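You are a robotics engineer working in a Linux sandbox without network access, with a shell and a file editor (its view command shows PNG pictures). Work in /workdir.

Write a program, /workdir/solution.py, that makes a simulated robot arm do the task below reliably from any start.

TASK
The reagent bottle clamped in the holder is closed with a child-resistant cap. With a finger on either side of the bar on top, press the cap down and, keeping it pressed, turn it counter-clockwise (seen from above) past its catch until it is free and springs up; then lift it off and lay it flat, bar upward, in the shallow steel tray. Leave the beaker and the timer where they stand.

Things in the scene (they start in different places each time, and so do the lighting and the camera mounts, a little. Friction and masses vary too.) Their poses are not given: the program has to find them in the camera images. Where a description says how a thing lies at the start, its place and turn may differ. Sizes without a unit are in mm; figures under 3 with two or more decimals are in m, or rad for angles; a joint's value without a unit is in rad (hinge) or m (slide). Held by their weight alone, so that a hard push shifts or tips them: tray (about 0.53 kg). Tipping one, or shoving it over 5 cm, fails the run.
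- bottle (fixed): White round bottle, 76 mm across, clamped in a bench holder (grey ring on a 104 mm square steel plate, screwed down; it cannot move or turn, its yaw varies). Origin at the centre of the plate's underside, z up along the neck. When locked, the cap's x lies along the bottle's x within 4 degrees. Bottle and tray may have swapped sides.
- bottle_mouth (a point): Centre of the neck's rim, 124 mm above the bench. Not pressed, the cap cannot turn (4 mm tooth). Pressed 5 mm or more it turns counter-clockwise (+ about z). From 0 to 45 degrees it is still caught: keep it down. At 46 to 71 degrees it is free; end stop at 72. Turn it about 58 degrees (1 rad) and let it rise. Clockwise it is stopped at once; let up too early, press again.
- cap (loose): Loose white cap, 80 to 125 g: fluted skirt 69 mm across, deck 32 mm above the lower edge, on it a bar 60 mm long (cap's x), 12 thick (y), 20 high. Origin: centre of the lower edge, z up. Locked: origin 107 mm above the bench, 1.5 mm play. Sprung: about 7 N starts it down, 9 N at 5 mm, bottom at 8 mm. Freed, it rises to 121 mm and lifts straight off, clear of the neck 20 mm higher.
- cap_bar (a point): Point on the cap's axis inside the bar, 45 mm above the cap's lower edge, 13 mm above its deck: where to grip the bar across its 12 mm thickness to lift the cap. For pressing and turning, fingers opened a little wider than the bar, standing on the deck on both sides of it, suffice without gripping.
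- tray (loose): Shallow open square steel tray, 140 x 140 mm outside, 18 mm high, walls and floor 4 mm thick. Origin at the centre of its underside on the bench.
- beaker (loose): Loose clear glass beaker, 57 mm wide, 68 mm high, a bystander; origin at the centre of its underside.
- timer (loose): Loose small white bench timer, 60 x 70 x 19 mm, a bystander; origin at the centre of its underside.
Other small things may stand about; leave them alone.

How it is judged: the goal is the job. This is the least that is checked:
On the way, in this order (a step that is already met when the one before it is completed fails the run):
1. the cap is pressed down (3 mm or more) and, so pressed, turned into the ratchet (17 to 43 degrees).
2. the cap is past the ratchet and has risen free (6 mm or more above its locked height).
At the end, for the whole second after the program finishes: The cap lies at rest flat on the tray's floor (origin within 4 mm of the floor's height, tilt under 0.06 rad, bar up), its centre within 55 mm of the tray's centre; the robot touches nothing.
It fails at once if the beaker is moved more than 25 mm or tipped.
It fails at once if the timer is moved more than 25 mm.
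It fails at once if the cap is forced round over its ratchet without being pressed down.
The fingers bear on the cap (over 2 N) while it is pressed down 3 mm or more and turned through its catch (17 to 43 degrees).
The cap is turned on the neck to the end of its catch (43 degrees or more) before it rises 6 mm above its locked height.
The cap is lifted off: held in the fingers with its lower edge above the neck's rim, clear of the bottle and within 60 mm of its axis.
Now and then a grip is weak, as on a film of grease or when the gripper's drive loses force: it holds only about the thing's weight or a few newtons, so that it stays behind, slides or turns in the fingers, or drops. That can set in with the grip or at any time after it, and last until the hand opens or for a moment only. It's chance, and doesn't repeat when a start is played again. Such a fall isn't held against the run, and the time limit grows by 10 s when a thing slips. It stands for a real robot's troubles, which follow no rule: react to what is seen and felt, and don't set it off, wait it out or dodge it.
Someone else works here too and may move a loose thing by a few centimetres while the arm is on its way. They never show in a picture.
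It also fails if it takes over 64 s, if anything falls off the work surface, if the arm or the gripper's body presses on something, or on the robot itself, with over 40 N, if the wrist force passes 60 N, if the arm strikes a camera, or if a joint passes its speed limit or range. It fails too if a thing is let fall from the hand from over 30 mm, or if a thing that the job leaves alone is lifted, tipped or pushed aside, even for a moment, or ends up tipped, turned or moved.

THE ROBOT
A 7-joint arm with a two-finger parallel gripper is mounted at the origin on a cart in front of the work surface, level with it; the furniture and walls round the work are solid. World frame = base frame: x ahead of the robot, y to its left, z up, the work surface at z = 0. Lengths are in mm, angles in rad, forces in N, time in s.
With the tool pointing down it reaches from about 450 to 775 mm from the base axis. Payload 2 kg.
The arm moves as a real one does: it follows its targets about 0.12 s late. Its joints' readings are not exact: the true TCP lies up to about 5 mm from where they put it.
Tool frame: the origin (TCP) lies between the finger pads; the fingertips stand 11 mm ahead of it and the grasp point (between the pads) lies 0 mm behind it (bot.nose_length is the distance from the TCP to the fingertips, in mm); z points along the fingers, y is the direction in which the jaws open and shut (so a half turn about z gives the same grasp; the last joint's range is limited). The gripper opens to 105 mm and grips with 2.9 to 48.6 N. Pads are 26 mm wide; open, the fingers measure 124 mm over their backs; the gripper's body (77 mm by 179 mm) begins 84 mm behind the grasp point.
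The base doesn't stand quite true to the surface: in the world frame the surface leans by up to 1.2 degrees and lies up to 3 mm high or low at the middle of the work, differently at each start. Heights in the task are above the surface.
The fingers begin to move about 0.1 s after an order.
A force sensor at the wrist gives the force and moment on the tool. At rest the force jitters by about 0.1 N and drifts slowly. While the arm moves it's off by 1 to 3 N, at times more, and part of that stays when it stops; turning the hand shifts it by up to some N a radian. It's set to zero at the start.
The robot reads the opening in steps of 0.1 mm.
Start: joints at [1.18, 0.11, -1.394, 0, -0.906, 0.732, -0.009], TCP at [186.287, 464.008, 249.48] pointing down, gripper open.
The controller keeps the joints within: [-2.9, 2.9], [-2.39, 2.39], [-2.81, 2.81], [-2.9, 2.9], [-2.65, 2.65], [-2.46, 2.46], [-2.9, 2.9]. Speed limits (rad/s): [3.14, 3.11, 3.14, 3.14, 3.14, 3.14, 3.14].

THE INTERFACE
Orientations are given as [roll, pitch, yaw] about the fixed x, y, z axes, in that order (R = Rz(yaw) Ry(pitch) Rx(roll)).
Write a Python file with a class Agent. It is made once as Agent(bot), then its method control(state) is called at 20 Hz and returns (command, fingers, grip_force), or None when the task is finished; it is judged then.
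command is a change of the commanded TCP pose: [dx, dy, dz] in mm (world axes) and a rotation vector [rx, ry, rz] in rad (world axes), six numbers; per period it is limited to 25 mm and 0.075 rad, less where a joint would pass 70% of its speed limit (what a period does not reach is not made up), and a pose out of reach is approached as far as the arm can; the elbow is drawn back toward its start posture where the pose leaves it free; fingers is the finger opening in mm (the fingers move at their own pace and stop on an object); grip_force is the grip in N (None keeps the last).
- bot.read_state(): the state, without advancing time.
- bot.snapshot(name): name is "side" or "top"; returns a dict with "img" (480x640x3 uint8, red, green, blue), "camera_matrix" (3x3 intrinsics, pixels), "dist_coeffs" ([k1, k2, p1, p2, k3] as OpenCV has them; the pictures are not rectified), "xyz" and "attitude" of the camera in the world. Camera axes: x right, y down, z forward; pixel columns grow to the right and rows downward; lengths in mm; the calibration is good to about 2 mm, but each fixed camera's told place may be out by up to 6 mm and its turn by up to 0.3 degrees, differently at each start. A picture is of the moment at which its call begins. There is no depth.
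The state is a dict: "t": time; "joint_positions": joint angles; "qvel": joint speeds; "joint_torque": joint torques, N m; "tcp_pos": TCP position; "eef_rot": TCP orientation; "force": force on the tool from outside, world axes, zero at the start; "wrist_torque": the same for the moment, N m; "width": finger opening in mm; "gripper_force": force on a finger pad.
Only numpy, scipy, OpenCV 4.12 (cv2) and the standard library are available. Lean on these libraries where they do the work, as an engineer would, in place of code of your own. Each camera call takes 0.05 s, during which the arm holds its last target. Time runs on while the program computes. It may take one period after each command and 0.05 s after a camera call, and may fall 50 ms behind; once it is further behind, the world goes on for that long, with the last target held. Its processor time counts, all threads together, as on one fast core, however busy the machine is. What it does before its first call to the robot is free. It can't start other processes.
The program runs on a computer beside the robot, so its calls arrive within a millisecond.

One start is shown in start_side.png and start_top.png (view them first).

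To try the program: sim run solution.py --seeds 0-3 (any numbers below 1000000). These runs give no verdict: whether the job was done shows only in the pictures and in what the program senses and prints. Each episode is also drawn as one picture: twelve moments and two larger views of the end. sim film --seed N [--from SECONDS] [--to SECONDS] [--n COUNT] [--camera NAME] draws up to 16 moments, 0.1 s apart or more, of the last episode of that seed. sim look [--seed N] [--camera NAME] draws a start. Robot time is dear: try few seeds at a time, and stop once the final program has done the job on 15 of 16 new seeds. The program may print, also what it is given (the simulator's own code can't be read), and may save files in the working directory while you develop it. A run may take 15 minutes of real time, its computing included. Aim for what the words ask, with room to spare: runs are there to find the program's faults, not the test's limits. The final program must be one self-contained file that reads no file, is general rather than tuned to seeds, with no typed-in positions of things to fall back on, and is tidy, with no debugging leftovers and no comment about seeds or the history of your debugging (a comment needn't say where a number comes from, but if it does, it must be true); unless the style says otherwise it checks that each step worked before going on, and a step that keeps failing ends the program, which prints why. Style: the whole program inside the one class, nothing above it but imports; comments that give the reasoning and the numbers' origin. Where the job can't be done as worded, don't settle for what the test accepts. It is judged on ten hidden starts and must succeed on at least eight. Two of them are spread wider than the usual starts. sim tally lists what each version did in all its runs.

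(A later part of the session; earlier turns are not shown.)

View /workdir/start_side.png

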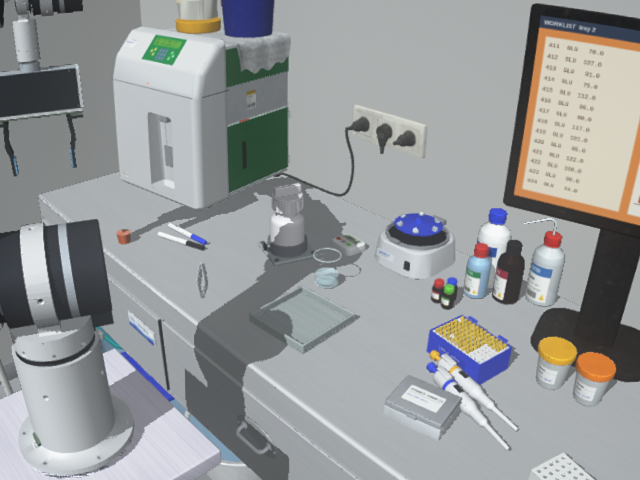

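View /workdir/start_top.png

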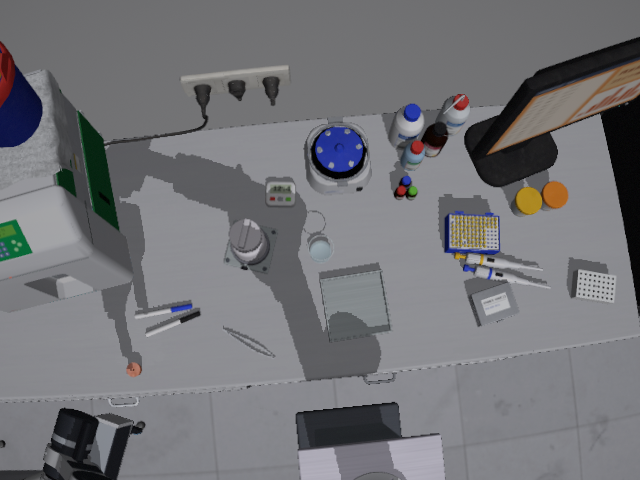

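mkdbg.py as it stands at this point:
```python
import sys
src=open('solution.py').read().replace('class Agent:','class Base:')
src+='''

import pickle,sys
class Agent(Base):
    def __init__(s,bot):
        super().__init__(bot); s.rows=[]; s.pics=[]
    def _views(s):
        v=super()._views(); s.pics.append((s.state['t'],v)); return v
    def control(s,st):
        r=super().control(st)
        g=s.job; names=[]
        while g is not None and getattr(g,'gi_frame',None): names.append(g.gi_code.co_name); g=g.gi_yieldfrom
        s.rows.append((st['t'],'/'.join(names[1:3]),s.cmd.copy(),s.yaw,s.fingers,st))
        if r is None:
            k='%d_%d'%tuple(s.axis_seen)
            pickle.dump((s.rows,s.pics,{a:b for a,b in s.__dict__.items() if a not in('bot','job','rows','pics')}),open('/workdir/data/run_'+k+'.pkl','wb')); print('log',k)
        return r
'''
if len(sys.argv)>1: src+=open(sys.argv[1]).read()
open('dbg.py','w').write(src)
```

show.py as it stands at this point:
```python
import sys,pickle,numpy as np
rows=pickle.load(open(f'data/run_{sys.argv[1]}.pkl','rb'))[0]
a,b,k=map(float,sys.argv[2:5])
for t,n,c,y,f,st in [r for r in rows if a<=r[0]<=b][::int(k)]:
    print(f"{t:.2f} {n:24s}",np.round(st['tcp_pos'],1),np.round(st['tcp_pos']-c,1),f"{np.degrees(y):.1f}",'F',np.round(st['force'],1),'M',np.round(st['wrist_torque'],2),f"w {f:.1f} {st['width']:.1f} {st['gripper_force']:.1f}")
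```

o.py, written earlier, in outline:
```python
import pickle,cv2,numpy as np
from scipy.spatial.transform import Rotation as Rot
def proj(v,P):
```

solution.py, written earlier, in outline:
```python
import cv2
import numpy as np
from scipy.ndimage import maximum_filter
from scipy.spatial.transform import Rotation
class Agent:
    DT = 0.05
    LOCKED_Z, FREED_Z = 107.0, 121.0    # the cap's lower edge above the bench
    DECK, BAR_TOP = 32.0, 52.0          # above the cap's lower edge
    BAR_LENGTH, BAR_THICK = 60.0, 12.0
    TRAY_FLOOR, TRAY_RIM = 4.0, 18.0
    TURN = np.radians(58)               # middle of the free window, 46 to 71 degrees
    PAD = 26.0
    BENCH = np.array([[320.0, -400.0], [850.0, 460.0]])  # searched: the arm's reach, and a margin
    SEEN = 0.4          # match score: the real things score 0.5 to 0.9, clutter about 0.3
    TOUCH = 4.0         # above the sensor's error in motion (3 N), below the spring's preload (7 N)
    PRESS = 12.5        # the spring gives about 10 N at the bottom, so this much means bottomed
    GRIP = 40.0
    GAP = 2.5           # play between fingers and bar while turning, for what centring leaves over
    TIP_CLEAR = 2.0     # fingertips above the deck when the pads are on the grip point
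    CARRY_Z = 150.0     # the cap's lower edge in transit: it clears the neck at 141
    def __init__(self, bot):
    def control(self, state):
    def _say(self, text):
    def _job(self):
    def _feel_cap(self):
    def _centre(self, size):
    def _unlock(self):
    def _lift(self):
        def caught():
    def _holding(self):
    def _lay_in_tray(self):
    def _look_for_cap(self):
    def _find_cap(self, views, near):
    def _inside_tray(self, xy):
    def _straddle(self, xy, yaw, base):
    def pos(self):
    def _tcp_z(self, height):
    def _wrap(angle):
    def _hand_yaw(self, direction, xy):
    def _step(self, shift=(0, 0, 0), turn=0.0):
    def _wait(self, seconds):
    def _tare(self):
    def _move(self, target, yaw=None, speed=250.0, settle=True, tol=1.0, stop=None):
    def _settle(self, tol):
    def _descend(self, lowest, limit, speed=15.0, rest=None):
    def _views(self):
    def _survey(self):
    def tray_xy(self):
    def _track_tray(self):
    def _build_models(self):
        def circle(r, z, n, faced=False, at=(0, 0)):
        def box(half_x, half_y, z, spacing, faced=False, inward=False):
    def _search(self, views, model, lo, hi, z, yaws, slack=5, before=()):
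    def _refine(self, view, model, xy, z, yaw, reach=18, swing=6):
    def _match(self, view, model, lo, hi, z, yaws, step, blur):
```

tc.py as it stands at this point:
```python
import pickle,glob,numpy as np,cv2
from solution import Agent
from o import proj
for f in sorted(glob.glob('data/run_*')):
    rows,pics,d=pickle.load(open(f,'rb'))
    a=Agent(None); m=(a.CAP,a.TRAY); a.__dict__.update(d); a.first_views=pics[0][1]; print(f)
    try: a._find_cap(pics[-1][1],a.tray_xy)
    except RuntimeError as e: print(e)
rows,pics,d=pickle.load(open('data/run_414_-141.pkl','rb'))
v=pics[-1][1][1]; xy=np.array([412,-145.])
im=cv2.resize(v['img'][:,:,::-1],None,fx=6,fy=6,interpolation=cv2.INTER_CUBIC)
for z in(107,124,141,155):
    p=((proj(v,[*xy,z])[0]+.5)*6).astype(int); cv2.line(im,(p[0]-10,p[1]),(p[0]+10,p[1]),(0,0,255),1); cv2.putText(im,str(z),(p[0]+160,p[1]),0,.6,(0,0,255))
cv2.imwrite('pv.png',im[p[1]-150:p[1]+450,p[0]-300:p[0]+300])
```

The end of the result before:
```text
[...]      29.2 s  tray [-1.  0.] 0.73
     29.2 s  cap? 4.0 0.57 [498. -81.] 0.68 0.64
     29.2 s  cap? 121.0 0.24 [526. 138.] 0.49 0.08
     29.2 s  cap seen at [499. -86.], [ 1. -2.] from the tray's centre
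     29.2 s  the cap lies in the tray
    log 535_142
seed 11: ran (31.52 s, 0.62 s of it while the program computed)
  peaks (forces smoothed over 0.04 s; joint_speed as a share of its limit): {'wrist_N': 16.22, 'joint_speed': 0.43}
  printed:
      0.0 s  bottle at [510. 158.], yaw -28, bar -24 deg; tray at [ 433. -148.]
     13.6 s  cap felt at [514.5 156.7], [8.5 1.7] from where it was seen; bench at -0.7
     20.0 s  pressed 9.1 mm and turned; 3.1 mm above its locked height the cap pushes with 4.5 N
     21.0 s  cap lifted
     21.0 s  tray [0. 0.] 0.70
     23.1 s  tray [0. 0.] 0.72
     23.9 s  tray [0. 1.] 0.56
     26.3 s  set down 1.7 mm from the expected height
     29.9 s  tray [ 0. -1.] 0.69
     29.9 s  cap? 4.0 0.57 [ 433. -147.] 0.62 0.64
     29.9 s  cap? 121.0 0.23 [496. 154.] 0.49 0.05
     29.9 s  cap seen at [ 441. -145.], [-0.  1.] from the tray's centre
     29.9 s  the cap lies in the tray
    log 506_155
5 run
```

```bash
cd /workdir; cat > mar.py <<'E'
import pickle,glob,numpy as np
for f in sorted(glob.glob('data/run_*')):
    rows,pics,d=pickle.load(open(f,'rb'))
    T=[r for r in rows if r[1]=='_unlock/_step']
    if not T: continue
    F=np.array([r[5]['force'] for r in T]);M=np.array([r[5]['wrist_torque'][2] for r in T]);z=np.array([r[5]['tcp_pos'][2] for r in T])
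    deck=d['bench_z']+150
    q=np.array([r[5]['joint_positions'] for r in rows])
    print(f[9:-4].ljust(9),'Fz %.1f..%.1f lat %.1f Mz %.2f..%.2f depth %.1f..%.1f'%(F[:,2].min(),F[:,2].max(),np.hypot(*(F[:,:2]).T).max(),(M-M[0]).min(),(M-M[0]).max(),(deck-z).min(),(deck-z).max()),'qmax',np.abs(q).max(0).round(2))
E
python3 mar.py
cat > inj.py <<'E'
A2=Agent
class Agent(A2):
    t0=None; done=False
    def control(s,st):
        r=super().control(st)
        if r is None: return r
        if s.t0 is None and s.fingers==0: s.t0=st['t']
        if s.t0 is not None and not s.done:
            if s.fingers!=0: s.done=True
            elif st['t']>s.t0+DELAY: 
                if st['t']<s.t0+DELAY+DUR: r=(r[0],17.0,r[2])
        return r
E
sed 's/DELAY/0.55/g;s/DUR/0.9/' inj.py > i1.py; python3 mkdbg.py i1.py; sim run dbg.py --seeds 13
sed 's/DELAY/2.0/g;s/DUR/0.3/' inj.py > i1.py; python3 mkdbg.py i1.py; sim run dbg.py --seeds 14-15
```

```text
414_-141  Fz 11.3..17.1 lat 4.4 Mz -0.22..0.00 depth 8.4..8.6 qmax [1.18 0.35 1.75 0.   0.99 0.77 1.46]
504_47    Fz 12.2..18.6 lat 6.1 Mz -0.13..0.00 depth 8.6..8.8 qmax [1.18 0.51 1.57 0.   0.92 0.85 1.19]
506_155   Fz 11.3..15.9 lat 5.0 Mz -0.07..0.00 depth 9.0..9.1 qmax [1.18 0.26 1.79 0.   0.99 0.73 0.86]
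535_142   Fz 12.7..16.9 lat 2.1 Mz -0.07..0.00 depth 8.9..9.0 qmax [1.18 0.3  1.67 0.   0.96 0.74 0.96]
539_200   Fz 13.0..18.4 lat 7.5 Mz -0.19..0.00 depth 8.8..8.9 qmax [1.18 0.43 1.48 0.   0.93 0.8  1.48]
558_107   Fz 12.0..17.5 lat 6.5 Mz -0.13..0.00 depth 8.8..8.9 qmax [1.18 0.33 1.63 0.   0.95 0.76 0.98]
568_223   Fz 12.3..17.4 lat 3.5 Mz -0.09..0.00 depth 9.0..9.2 qmax [1.18 0.46 1.45 0.   0.92 0.82 0.79]
571_54    Fz 12.2..20.4 lat 10.3 Mz -0.20..0.00 depth 9.0..9.2 qmax [1.18 0.42 1.49 0.   0.91 0.8  1.4 ]
582_-81   Fz 14.2..19.2 lat 7.5 Mz -0.13..0.00 depth 9.2..9.3 qmax [1.18 0.39 1.82 0.   0.94 0.78 1.35]
588_363   Fz 10.0..13.0 lat 4.1 Mz -0.06..0.01 depth 8.8..8.9 qmax [1.18 0.66 1.86 0.   0.96 0.96 1.27]
594_232   Fz 12.4..16.1 lat 7.1 Mz -0.11..0.00 depth 8.8..9.0 qmax [1.18 0.5  1.48 0.   0.94 0.86 0.83]
597_212   Fz 12.1..15.8 lat 5.4 Mz -0.07..0.01 depth 9.0..9.1 qmax [1.18 0.51 1.75 0.   0.95 0.86 1.09]
618_-36   Fz 12.9..16.1 lat 5.5 Mz -0.15..0.00 depth 8.8..9.0 qmax [1.18 0.49 1.48 0.   0.91 0.83 1.63]
seed 13: ran (38.68 s, 1.38 s of it while the program computed)
  peaks (forces smoothed over 0.04 s; joint_speed as a share of its limit): {'wrist_N': 17.23, 'joint_speed': 0.43}; upsets: ['tray was moved 32 mm at 2.8 s']
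  printed:
      0.0 s  bottle at [549.  74.], yaw -14, bar -16 deg; tray at [583. 268.]
     13.7 s  cap felt at [546.9  71.4], [-3.1 -2.6] from where it was seen; bench at 4.1
     21.1 s  pressed 8.9 mm and turned; 2.6 mm above its locked height the cap pushes with 5.1 N
     22.1 s  the cap slipped out while being lifted
     23.9 s  tray [-16. -26.] 0.71
     23.9 s  the tray has moved by [-16. -26.]
     23.9 s  cap? 4.0 0.19 [611. 181.] 0.25 0.23
     23.9 s  cap? 121.0 0.57 [549.  73.] 0.74 0.62
     23.9 s  cap seen at [546.  70.], [ -18. -169.] from the tray's centre
     29.5 s  cap lifted
     29.5 s  tray [ 1. -1.] 0.65
     30.7 s  tray [-1.  0.] 0.54
     31.5 s  tray [-3.  1.] 0.39
     31.5 s  the tray is hidden: keeping its last place
     34.1 s  set down -0.7 mm from the expected height
     37.1 s  tray [2. 0.] 0.58
     37.1 s  cap? 4.0 0.53 [559. 250.] 0.69 0.65
     37.1 s  cap? 121.0 0.25 [528.  77.] 0.42 0.09
     37.1 s  cap seen at [555. 247.], [-10.   9.] from the tray's centre
     37.1 s  the cap lies in the tray
    log 550_74
seed 13 drawn, picture: /workdir/pics/film_41_13.png
1 run
seed 14: ran (27.55 s, 0.8 s of it while the program computed)
  peaks (forces smoothed over 0.04 s; joint_speed as a share of its limit): {'wrist_N': 23.87, 'joint_speed': 0.43}
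  printed:
      0.0 s  bottle at [605.  22.], yaw 22, bar 20 deg; tray at [605. 329.]
     14.8 s  cap felt at [606.1  17.1], [ 0.1 -6.9] from where it was seen; bench at 3.9
     21.9 s  pressed 9.1 mm and turned; 2.9 mm above its locked height the cap pushes with 4.2 N
     22.9 s  cap lifted
     22.9 s  tray [0. 0.] 0.71
     24.2 s  lost the cap on the way
     25.9 s  tray [-2. -1.] 0.53
     25.9 s  cap? 4.0 0.20 [634. 300.] 0.29 0.21
     25.9 s  cap? 121.0 0.24 [587.  31.] 0.43 0.10
    Stopped at 25.9 s: cannot see the cap lying bar up anywhere
    log 606_24
seed 15: ran (44.34 s, 0.89 s of it while the program computed)
  peaks (forces smoothed over 0.04 s; joint_speed as a share of its limit): {'wrist_N': 17.37, 'joint_speed': 0.43}
  printed:
      0.0 s  bottle at [612. 321.], yaw -26, bar -25 deg; tray at [477. -80.]
     13.6 s  cap felt at [613.1 316.7], [ 0.1 -6.3] from where it was seen; bench at 4.6
     20.6 s  pressed 9.0 mm and turned; 3.2 mm above its locked height the cap pushes with 4.4 N
     21.6 s  cap lifted
     21.6 s  tray [0. 0.] 0.87
     22.8 s  lost the cap on the way
     24.4 s  tray [0. 0.] 0.87
     24.4 s  cap? 4.0 0.46 [618. 111.] 0.55 0.54
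     24.4 s  cap? 121.0 0.21 [596. 305.] 0.37 0.27
     24.4 s  cap seen at [618. 105.], [141. 191.] from the tray's centre
     33.5 s  cap lifted
     33.5 s  tray [0. 0.] 0.87
     35.1 s  tray [1. 0.] 0.77
     36.0 s  tray [1. 0.] 0.62
     39.3 s  set down -9.5 mm from the expected height
     42.7 s  tray [-2.  0.] 0.79
     42.7 s  cap? 4.0 0.51 [470. -73.] 0.55 0.67
     42.7 s  cap? 121.0 0.21 [596. 305.] 0.37 0.26
     42.7 s  cap seen at [470. -79.], [-7.  7.] from the tray's centre
     42.7 s  the cap lies in the tray
    log 613_323
seed 14 drawn, picture: /workdir/pics/film_43_14.png
seed 15 drawn, picture: /workdir/pics/film_43_15.png
2 run
```

View /workdir/pics/film_43_14.png

View /workdir/pics/film_43_15.png

```bash
cd /workdir; python3 show.py 613_323 24.4 40 5
```

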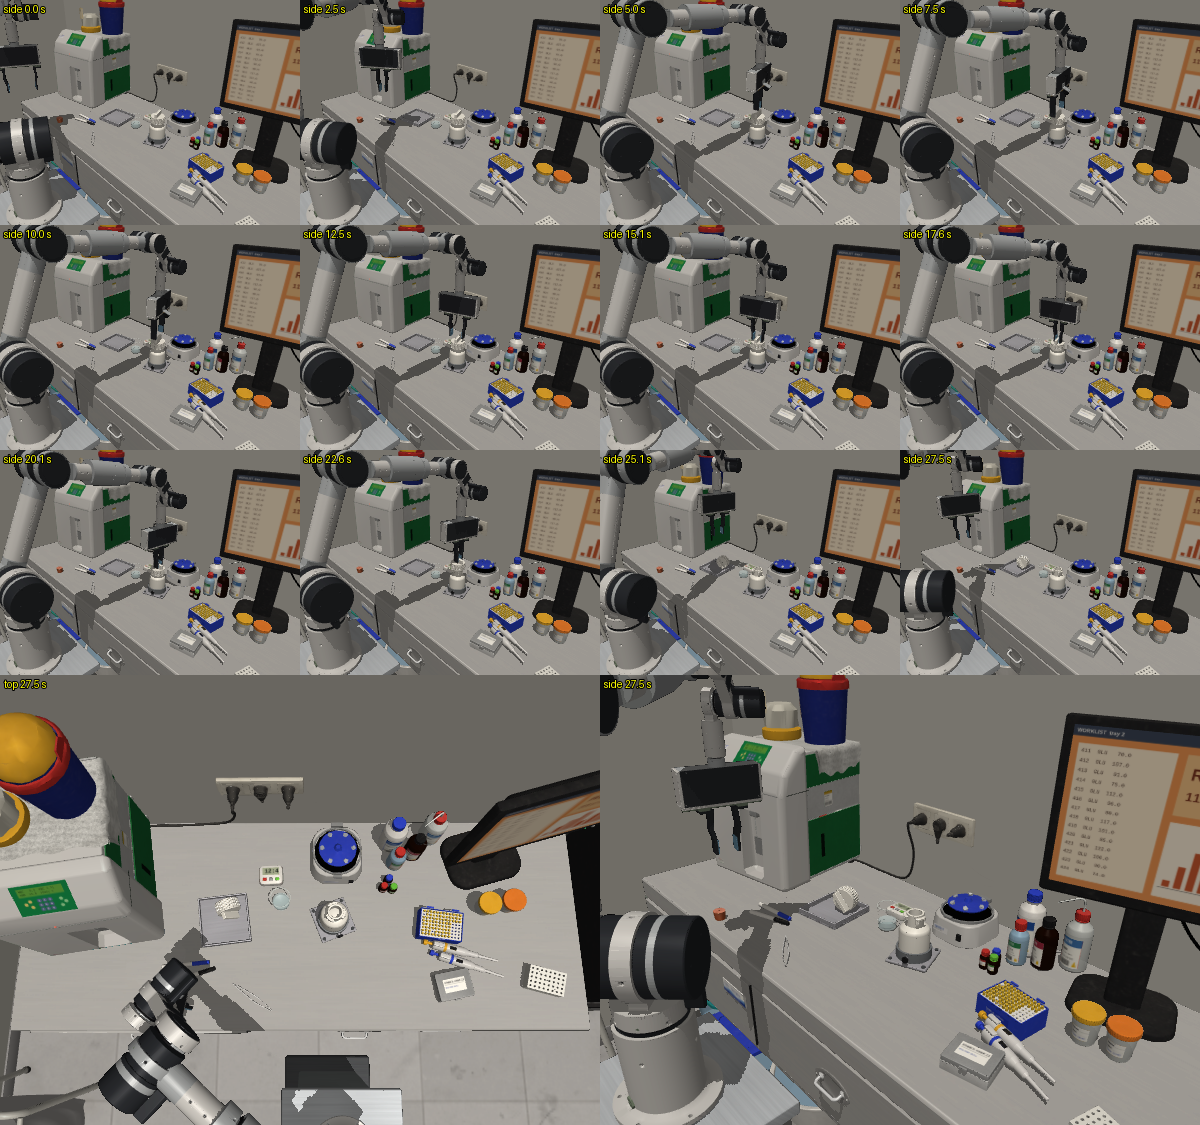

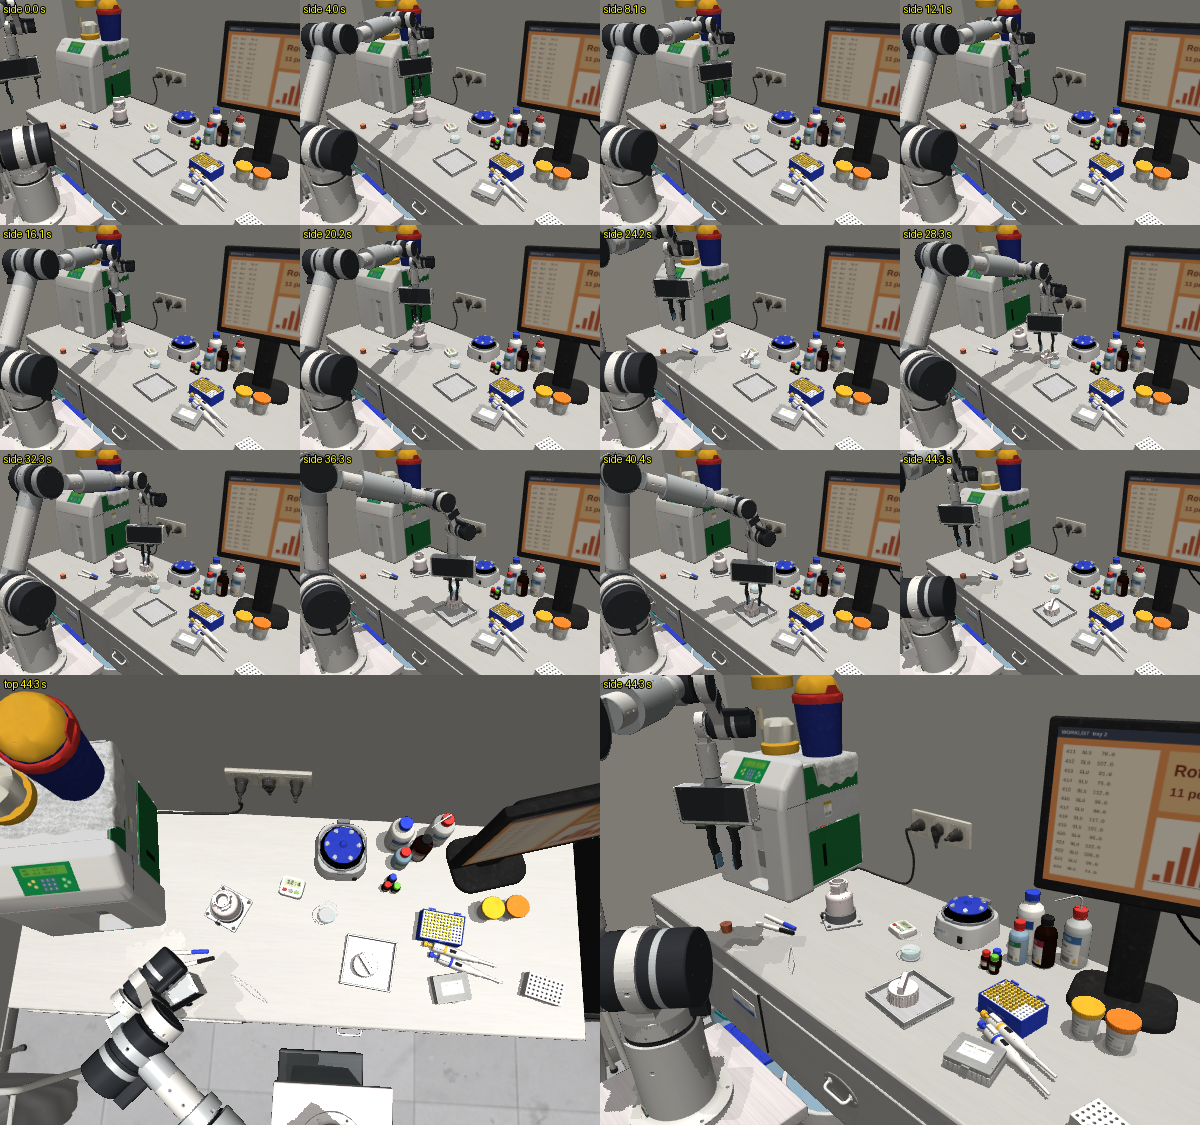

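```text
24.40 _look_for_cap/_move      [346.  360.1 251.9] [ 12.1 -11.7   3.1] -148.5 F [-0.3  0.1  0.5] M [0.08 0.07 0.02] w 40.0 40.0 0.0
24.93 _straddle/_move          [335.9 370.2 251.2] [-23.2  22.    2.3] -148.4 F [-0.1 -0.1  0.2] M [0.07 0.09 0.03] w 50.0 47.9 0.0
25.18 _straddle/_move          [374.8 331.  247.5] [-50.9  45.3  -1.3] -148.2 F [ 0.  -0.2 -0.2] M [0.05 0.07 0.02] w 50.0 50.0 0.0
25.43 _straddle/_move          [449.1 260.9 246.7] [-61.   54.4  -2.2] -147.9 F [0.3 0.6 1.5] M [0.03 0.02 0.02] w 50.0 50.0 0.0
25.68 _straddle/_move          [532.5 183.4 246.5] [-50.   44.9  -2.3] -147.6 F [ 0.6 -1.  -1. ] M [-0.02 -0.01  0.02] w 50.0 50.0 0.0
25.93 _straddle/_move          [594.5 125.3 245.6] [-22.7  19.4  -3.2] -147.5 F [ 1.  -1.2  0. ] M [-0.03 -0.03  0.02] w 50.0 50.0 0.0
26.18 _straddle/_move          [615.7 106.7 245.9] [-2.5  1.7 11.2] -147.5 F [ 1.1 -0.8  0.4] M [-0.   -0.03  0.02] w 50.0 50.0 0.0
26.43 _straddle/_move          [618.8 107.1 223.5] [ 0.6  2.2 38.1] -147.5 F [ 0.7 -1.3  0.8] M [0.   0.02 0.02] w 50.0 50.0 0.0
26.68 _straddle/_move          [618.2 107.  167.1] [-0.   2.1 40.6] -147.5 F [ 0.5 -0.8 -0. ] M [0.01 0.01 0.02] w 50.0 50.0 0.0
26.93 _straddle/_move          [617.6 106.8 112. ] [-0.6  1.9 22.8] -147.5 F [ 0.4  0.4 -0.2] M [0.03 0.02 0.02] w 50.0 50.0 0.0
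27.18 _straddle/_descend       [617.7 105.7  86.9] [-0.6  0.7  1.3] -147.5 F [ 0.3 -0.5  0. ] M [-0.01  0.03  0.02] w 50.0 50.0 0.0
27.43 _straddle/_descend       [618.8 105.6  86.6] [0.5 0.7 4. ] -147.5 F [ 0.5 -0.6  0.2] M [0.   0.02 0.03] w 50.0 50.0 0.0
27.68 _straddle/_descend       [618.4 105.2  81.7] [0.2 0.3 4.1] -147.5 F [ 0.3 -0.5  0.1] M [0.01 0.02 0.01] w 50.0 50.0 0.0
27.93 _straddle/_descend       [618.4 105.2  76.5] [0.1 0.3 3.9] -147.5 F [ 0.5 -0.5  0.3] M [0.   0.02 0.03] w 50.0 50.0 0.0
28.18 _straddle/_descend       [618.4 105.2  71.5] [0.1 0.3 3.9] -147.5 F [ 0.5 -0.6  0.1] M [0.01 0.02 0.03] w 50.0 50.0 0.0
28.43 _straddle/_descend       [618.4 105.2  66.5] [0.2 0.3 3.9] -147.5 F [ 0.7 -0.5  0.3] M [0.01 0.01 0.02] w 50.0 50.0 0.0
28.68 _straddle/_descend       [618.4 105.2  61.5] [0.1 0.3 3.9] -147.5 F [ 0.3 -0.2  0.6] M [0.01 0.02 0.02] w 50.0 50.0 0.0
28.93 _straddle/_descend       [618.4 105.2  56.5] [0.1 0.2 3.9] -147.5 F [ 0.5 -0.8  0.2] M [0.01 0.01 0.03] w 50.0 50.0 0.0
29.18 _straddle/_descend       [618.4 105.2  51.5] [0.1 0.3 3.9] -147.5 F [ 0.5 -0.7  0.4] M [0.01 0.01 0.02] w 50.0 50.0 0.0
29.43 _straddle/_descend       [618.4 105.2  46.5] [0.1 0.3 3.9] -147.5 F [ 0.5 -0.6  0.1] M [0.01 0.02 0.02] w 50.0 50.0 0.0
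29.68 _straddle/_move          [618.4 105.2  44.2] [ 0.2  0.3 -1.3] -147.5 F [-1.9 -0.5 14. ] M [0.38 0.73 0.08] w 50.0 50.0 6.8
29.93 _lift/_wait              [618.5 105.3  44.2] [ 0.2  0.4 -2. ] -147.5 F [-1.5  1.7 13.1] M [0.83 0.56 0.02] w 0.0 46.2 6.4
30.18 _lift/_wait              [618.8 103.9  44.2] [ 0.6 -1.1 -1.9] -147.5 F [ 0.6 -0.7 12.8] M [0.31 0.18 0.06] w 0.0 11.9 44.8
30.43 _lift/_tare              [618.8 103.9  44.2] [ 0.6 -1.1 -1.9] -147.5 F [ 0.5 -0.7 12.6] M [0.24 0.18 0.06] w 0.0 11.9 44.8
30.68 _lift/_move              [618.8 103.9  44.2] [ 0.6 -1.  -4.5] -147.5 F [ 0.5 -0.7 12.6] M [0.25 0.17 0.06] w 0.0 11.9 44.8
30.93 _lift/_move              [618.3 103.8  44.4] [  0.1  -1.1 -11.6] -147.5 F [ 1.3 -0.6 -0.4] M [ 0.03 -0.09  0.02] w 0.0 11.9 41.1
31.18 _lift/_move              [617.9 103.7  57.3] [ -0.3  -1.2 -10.6] -147.5 F [ 0.8 -0.5 -0.7] M [0.02 0.01 0.02] w 0.0 11.9 41.0
31.43 _lift/_move              [618.6 103.8  73.2] [  0.4  -1.1 -10.2] -147.5 F [ 0.2 -0.6 -1.1] M [0.01 0.03 0.02] w 0.0 11.9 41.0
31.68 _lift/_move              [618.6 104.1  90.1] [  0.3  -0.8 -11.4] -147.5 F [ 0.5 -0.5 -0.9] M [0.03 0.02 0.01] w 0.0 11.9 41.0
31.93 _lift/_move              [618.5 104.7 108.8] [  0.3  -0.3 -12.1] -147.5 F [ 0.7 -0.2 -1. ] M [0.02 0.02 0.03] w 0.0 11.9 41.0
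32.17 _lift/_move              [618.5 104.7 128.5] [  0.2  -0.2 -12.1] -147.5 F [ 0.7 -0.8 -0.9] M [0.02 0.02 0.02] w 0.0 11.9 41.0
32.42 _lift/_move              [618.5 104.8 147.8] [  0.2  -0.1 -11.2] -147.5 F [ 0.4 -1.  -1.5] M [0.02 0.02 0.02] w 0.0 11.9 41.0
32.67 _lift/_move              [618.5 104.8 165.5] [ 0.2 -0.1 -9.5] -147.5 F [ 0.1 -0.7 -1.4] M [0.02 0.01 0.02] w 0.0 11.9 41.0
32.92 _lift/_move              [618.5 104.8 180.4] [ 0.2 -0.1 -7.2] -147.5 F [ 0.5 -0.5 -0.7] M [0.01 0.02 0.03] w 0.0 11.9 41.0
33.17 _lift/_move              [618.5 104.8 191.6] [ 0.2 -0.1 -4.4] -147.5 F [ 0.5 -0.1 -0.6] M [0.01 0.02 0.02] w 0.0 11.9 41.0
33.42 _lift/_move              [618.5 104.8 198.3] [ 0.2 -0.1 -1.2] -147.5 F [ 0.6 -0.2 -0.5] M [0.01 0.02 0.02] w 0.0 11.9 41.0
33.73 _lay_in_tray/_move       [618.3 104.8 201. ] [6.2 8.1 1.4] -147.5 F [ 0.6 -0.7 -1.3] M [ 0.01 -0.    0.02] w 0.0 11.9 41.0
33.98 _lay_in_tray/_move       [605.9  91.1 201.9] [16.7 25.6  2.2] -147.5 F [ 0.2  0.  -1.3] M [0.05 0.   0.02] w 0.0 11.9 41.0
34.23 _lay_in_tray/_move       [578.5  52.9 202. ] [23.5 33.6  2.4] -147.5 F [ 0.2 -0.6 -1.8] M [0.03 0.   0.03] w 0.0 11.9 41.0
34.48 _lay_in_tray/_move       [543.    4.3 202.3] [24.  33.9  2.7] -147.5 F [-0.7 -0.7 -0.6] M [0.01 0.02 0.02] w 0.0 11.9 41.0
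34.73 _lay_in_tray/_move       [508.7 -42.3 202.4] [18.1 25.7  2.8] -147.5 F [ 0.7 -1.7 -1.1] M [-0.02  0.03  0.03] w 0.0 11.9 41.0
34.98 _lay_in_tray/_move       [484.9 -75.2 201.7] [ 7.4 10.6  2.1] -147.5 F [ 0.4 -0.5 -0.7] M [-0.04  0.05  0.02] w 0.0 11.9 41.0
35.27 _lay_in_tray/_move       [477.5 -85.8 200.1] [ 0.3  0.5 11.8] -147.5 F [ 0.4 -0.6 -0.7] M [0.   0.02 0.01] w 0.0 11.9 41.0
35.52 _lay_in_tray/_move       [477.9 -85.9 175.7] [ 0.2  0.4 41.2] -147.5 F [ 1.1  0.1 -0.7] M [-0.   -0.01  0.02] w 0.0 11.9 41.0
35.77 _lay_in_tray/_move       [476.8 -85.6 116.5] [-1.2  0.7 29.8] -147.5 F [-0.1 -0.3 -2.2] M [-0.    0.02  0.02] w 0.0 11.9 41.0
36.02 _lay_in_tray/_descend    [476.8 -85.7  83.2] [-1.3  0.6  1.6] -147.5 F [ 0.3 -0.4 -1.7] M [0.   0.03 0.03] w 0.0 11.9 41.0
36.33 _lay_in_tray/_descend    [478.5 -85.9  82.6] [0.4 0.3 3. ] -147.5 F [ 0.5 -0.7 -0.8] M [0.01 0.02 0.02] w 0.0 11.9 41.0
36.58 _lay_in_tray/_descend    [478.4 -85.9  79.4] [0.3 0.3 3. ] -147.5 F [ 0.5 -0.6 -1. ] M [0.01 0.02 0.02] w 0.0 11.9 41.0
36.83 _lay_in_tray/_descend    [478.3 -85.9  75.9] [0.2 0.4 2.8] -147.5 F [ 0.4 -0.5 -0.9] M [0.01 0.02 0.01] w 0.0 11.9 41.0
37.08 _lay_in_tray/_descend    [478.2 -86.3  72.7] [ 0.1 -0.   2.7] -147.5 F [ 0.7 -0.3 -0.6] M [-0.01  0.01  0.02] w 0.0 11.9 41.0
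37.33 _lay_in_tray/_descend    [478.2 -86.4  69.4] [ 0.1 -0.1  2.8] -147.5 F [ 0.5 -0.5 -0.7] M [0.01 0.02 0.02] w 0.0 11.9 41.0
37.58 _lay_in_tray/_descend    [478.2 -86.4  66.2] [ 0.1 -0.1  2.7] -147.5 F [ 0.7 -0.4 -0.8] M [0.02 0.01 0.03] w 0.0 11.9 41.0
37.83 _lay_in_tray/_descend    [478.2 -86.3  62.9] [ 0.1 -0.   2.7] -147.5 F [ 0.5 -0.6 -0.8] M [0.02 0.02 0.02] w 0.0 11.9 41.0
38.08 _lay_in_tray/_descend    [478.2 -86.3  59.6] [ 0.1 -0.1  2.7] -147.5 F [ 0.7 -0.5 -0.8] M [0.01 0.03 0.02] w 0.0 11.9 41.0
38.33 _lay_in_tray/_descend    [478.2 -86.3  56.4] [ 0.1 -0.1  2.7] -147.5 F [ 0.6 -0.7 -0.6] M [0.01 0.02 0.02] w 0.0 11.9 41.0
38.58 _lay_in_tray/_descend    [478.2 -86.3  53.1] [ 0.1 -0.1  2.7] -147.5 F [ 0.6 -0.3 -0.6] M [0.   0.02 0.01] w 0.0 11.9 41.0
38.83 _lay_in_tray/_descend    [478.2 -86.4  49.9] [ 0.1 -0.1  2.7] -147.5 F [ 0.6 -0.6 -0.9] M [0.01 0.01 0.02] w 0.0 11.9 41.0
39.08 _lay_in_tray/_descend    [478.2 -86.3  46.6] [ 0.1 -0.   2.7] -147.5 F [ 0.7 -0.6 -0.7] M [0.02 0.02 0.02] w 0.0 11.9 41.0
39.33 _lay_in_tray/_move       [478.2 -86.4  44.1] [ 0.  -0.1  1. ] -147.5 F [-1.8 -2.1 14.7] M [-0.14  0.65  0.04] w 0.0 11.9 41.9
39.58 _lay_in_tray/_wait       [478.2 -86.4  44.1] [ 0. -0. -0.] -147.5 F [-1.9 -2.1 14.7] M [-0.13  0.69  0.04] w 40.0 11.9 41.9
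39.83 _lay_in_tray/_wait       [479.2 -86.6  44.2] [ 1.  -0.2  0. ] -147.5 F [ 1.9 -3.2 11.4] M [-0.27 -0.18  0.03] w 40.0 38.9 5.8
```

```bash
cd /workdir; python3 show.py 550_74 33.7 36 3; python3 - <<'E'
import pickle,cv2,numpy as np
from o import proj
rows,pics,d=pickle.load(open('data/run_550_74.pkl','rb'))
from solution import Agent
a=Agent(None)
for t,v in pics:
    print(t,[a._refine(x,a.TRAY,np.array([567.,242]) if t else np.array([583.,268]),0,d['tray_yaw']) for x in v])
print(d['tray_seen'],d['tray_side_offset'],d['bias'])
cv2.imwrite('pv.png',cv2.resize(np.hstack([pics[-1][1][0]['img'][180:340,180:340,::-1],pics[-1][1][1]['img'][170:330,190:350,::-1]]),None,fx=4,fy=4,interpolation=cv2.INTER_CUBIC))
E
```

View /workdir/pv.png

```text
33.72 _lay_in_tray/_descend    [563.9 238.9  57.1] [-0.   0.5  2.7] -137.0 F [ 0.4  0.9 -1.3] M [0.   0.01 0.01] w 0.0 11.9 22.6
33.87 _lay_in_tray/_descend    [563.9 238.9  55.2] [0.  0.5 2.7] -137.0 F [0.7 0.7 1.6] M [-0.03 -0.02  0.01] w 0.0 11.9 22.6
34.02 _lay_in_tray/_descend    [564.3 238.9  53.9] [0.4 0.5 3.3] -137.0 F [-0.2  1.3  2.6] M [0.24 0.23 0.01] w 0.0 11.9 22.6
34.17 _lay_in_tray/_move       [564.4 238.8  52.3] [0.4 0.2 1.1] -137.0 F [-0.5 -0.4 12.1] M [-0.    0.49  0.03] w 0.0 12.0 24.6
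34.32 _lay_in_tray/_wait       [564.5 238.8  52.3] [ 0.2 -0.  -0.2] -137.0 F [-0.8  0.1 11.1] M [0.06 0.49 0.02] w 40.0 12.0 22.6
34.47 _lay_in_tray/_wait       [565.  238.4  52.3] [ 0.7 -0.5 -0.1] -137.0 F [ 2.2 -1.1  8.6] M [-0.35 -0.31  0.02] w 40.0 15.8 4.3
34.62 _lay_in_tray/_wait       [565.4 238.1  52.4] [ 1.2 -0.7 -0. ] -137.0 F [ 3.1 -2.1 13.2] M [-0.44 -0.35  0.02] w 40.0 36.8 6.7
34.77 _lay_in_tray/_wait       [565.6 238.1  52.5] [ 1.3 -0.7  0.1] -137.0 F [ 3.2 -2.4 13.8] M [-0.46 -0.37  0.02] w 40.0 39.8 7.0
34.92 _look_for_cap/_move      [565.5 238.1  52.4] [ 1.3 -0.8 -1.1] -137.0 F [ 3.4 -2.5 13.8] M [-0.47 -0.39  0.02] w 40.0 40.0 7.0
35.07 _look_for_cap/_move      [565.6 238.1  52.5] [  1.3  -0.7 -17. ] -137.0 F [ 2.3 -2.4 10.9] M [-0.47 -0.18  0.04] w 40.0 40.0 5.5
35.22 _look_for_cap/_move      [561.4 236.5  59.9] [ -2.8  -2.3 -41.6] -137.0 F [-0.5  0.6 -1.6] M [-0.02  0.04  0.01] w 40.0 40.0 0.0
35.37 _look_for_cap/_move      [563.9 237.5  95.3] [ -0.3  -1.3 -48. ] -137.0 F [ 0.2  0.7 -0.4] M [-0.   -0.    0.01] w 40.0 40.0 0.0
35.52 _look_for_cap/_move      [565.5 238.2 138.5] [  1.3  -0.7 -48. ] -137.0 F [0.3 1.3 0.8] M [0.01 0.   0.01] w 40.0 40.0 0.0
35.67 _look_for_cap/_move      [565.8 238.3 181.6] [  1.6  -0.6 -41. ] -137.0 F [-0.4  1.1  0.6] M [ 0. -0.  0.] w 40.0 40.0 0.0
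35.82 _look_for_cap/_move      [566.3 238.5 218.9] [  2.1  -0.4 -25.6] -137.0 F [0.3 1.  0.9] M [0.   0.02 0.  ] w 40.0 40.0 0.0
35.97 _look_for_cap/_move      [566.4 238.6 242.5] [ 3.3 -1.  -6.4] -137.0 F [ 0.5  0.2 -0.3] M [-0.01  0.01 -0.01] w 40.0 40.0 0.0
0.0 [(array([583., 268.]), np.float64(-0.4014257279586958), np.float32(0.79668236)), (array([574., 267.]), np.float64(-0.4188790204786391), np.float32(0.7427956))]
23.85 [(array([564., 242.]), np.float64(-0.38397243543875254), np.float32(0.7741161)), (array([558., 240.]), np.float64(-0.4188790204786391), np.float32(0.7126759))]
37.0667 [(array([566., 242.]), np.float64(-0.4014257279586958), np.float32(0.7735656)), (array([560., 240.]), np.float64(-0.4188790204786391), np.float32(0.5846336))]
[569. 241.] [9. 1.] [-3.11997009 -2.60519457]
```

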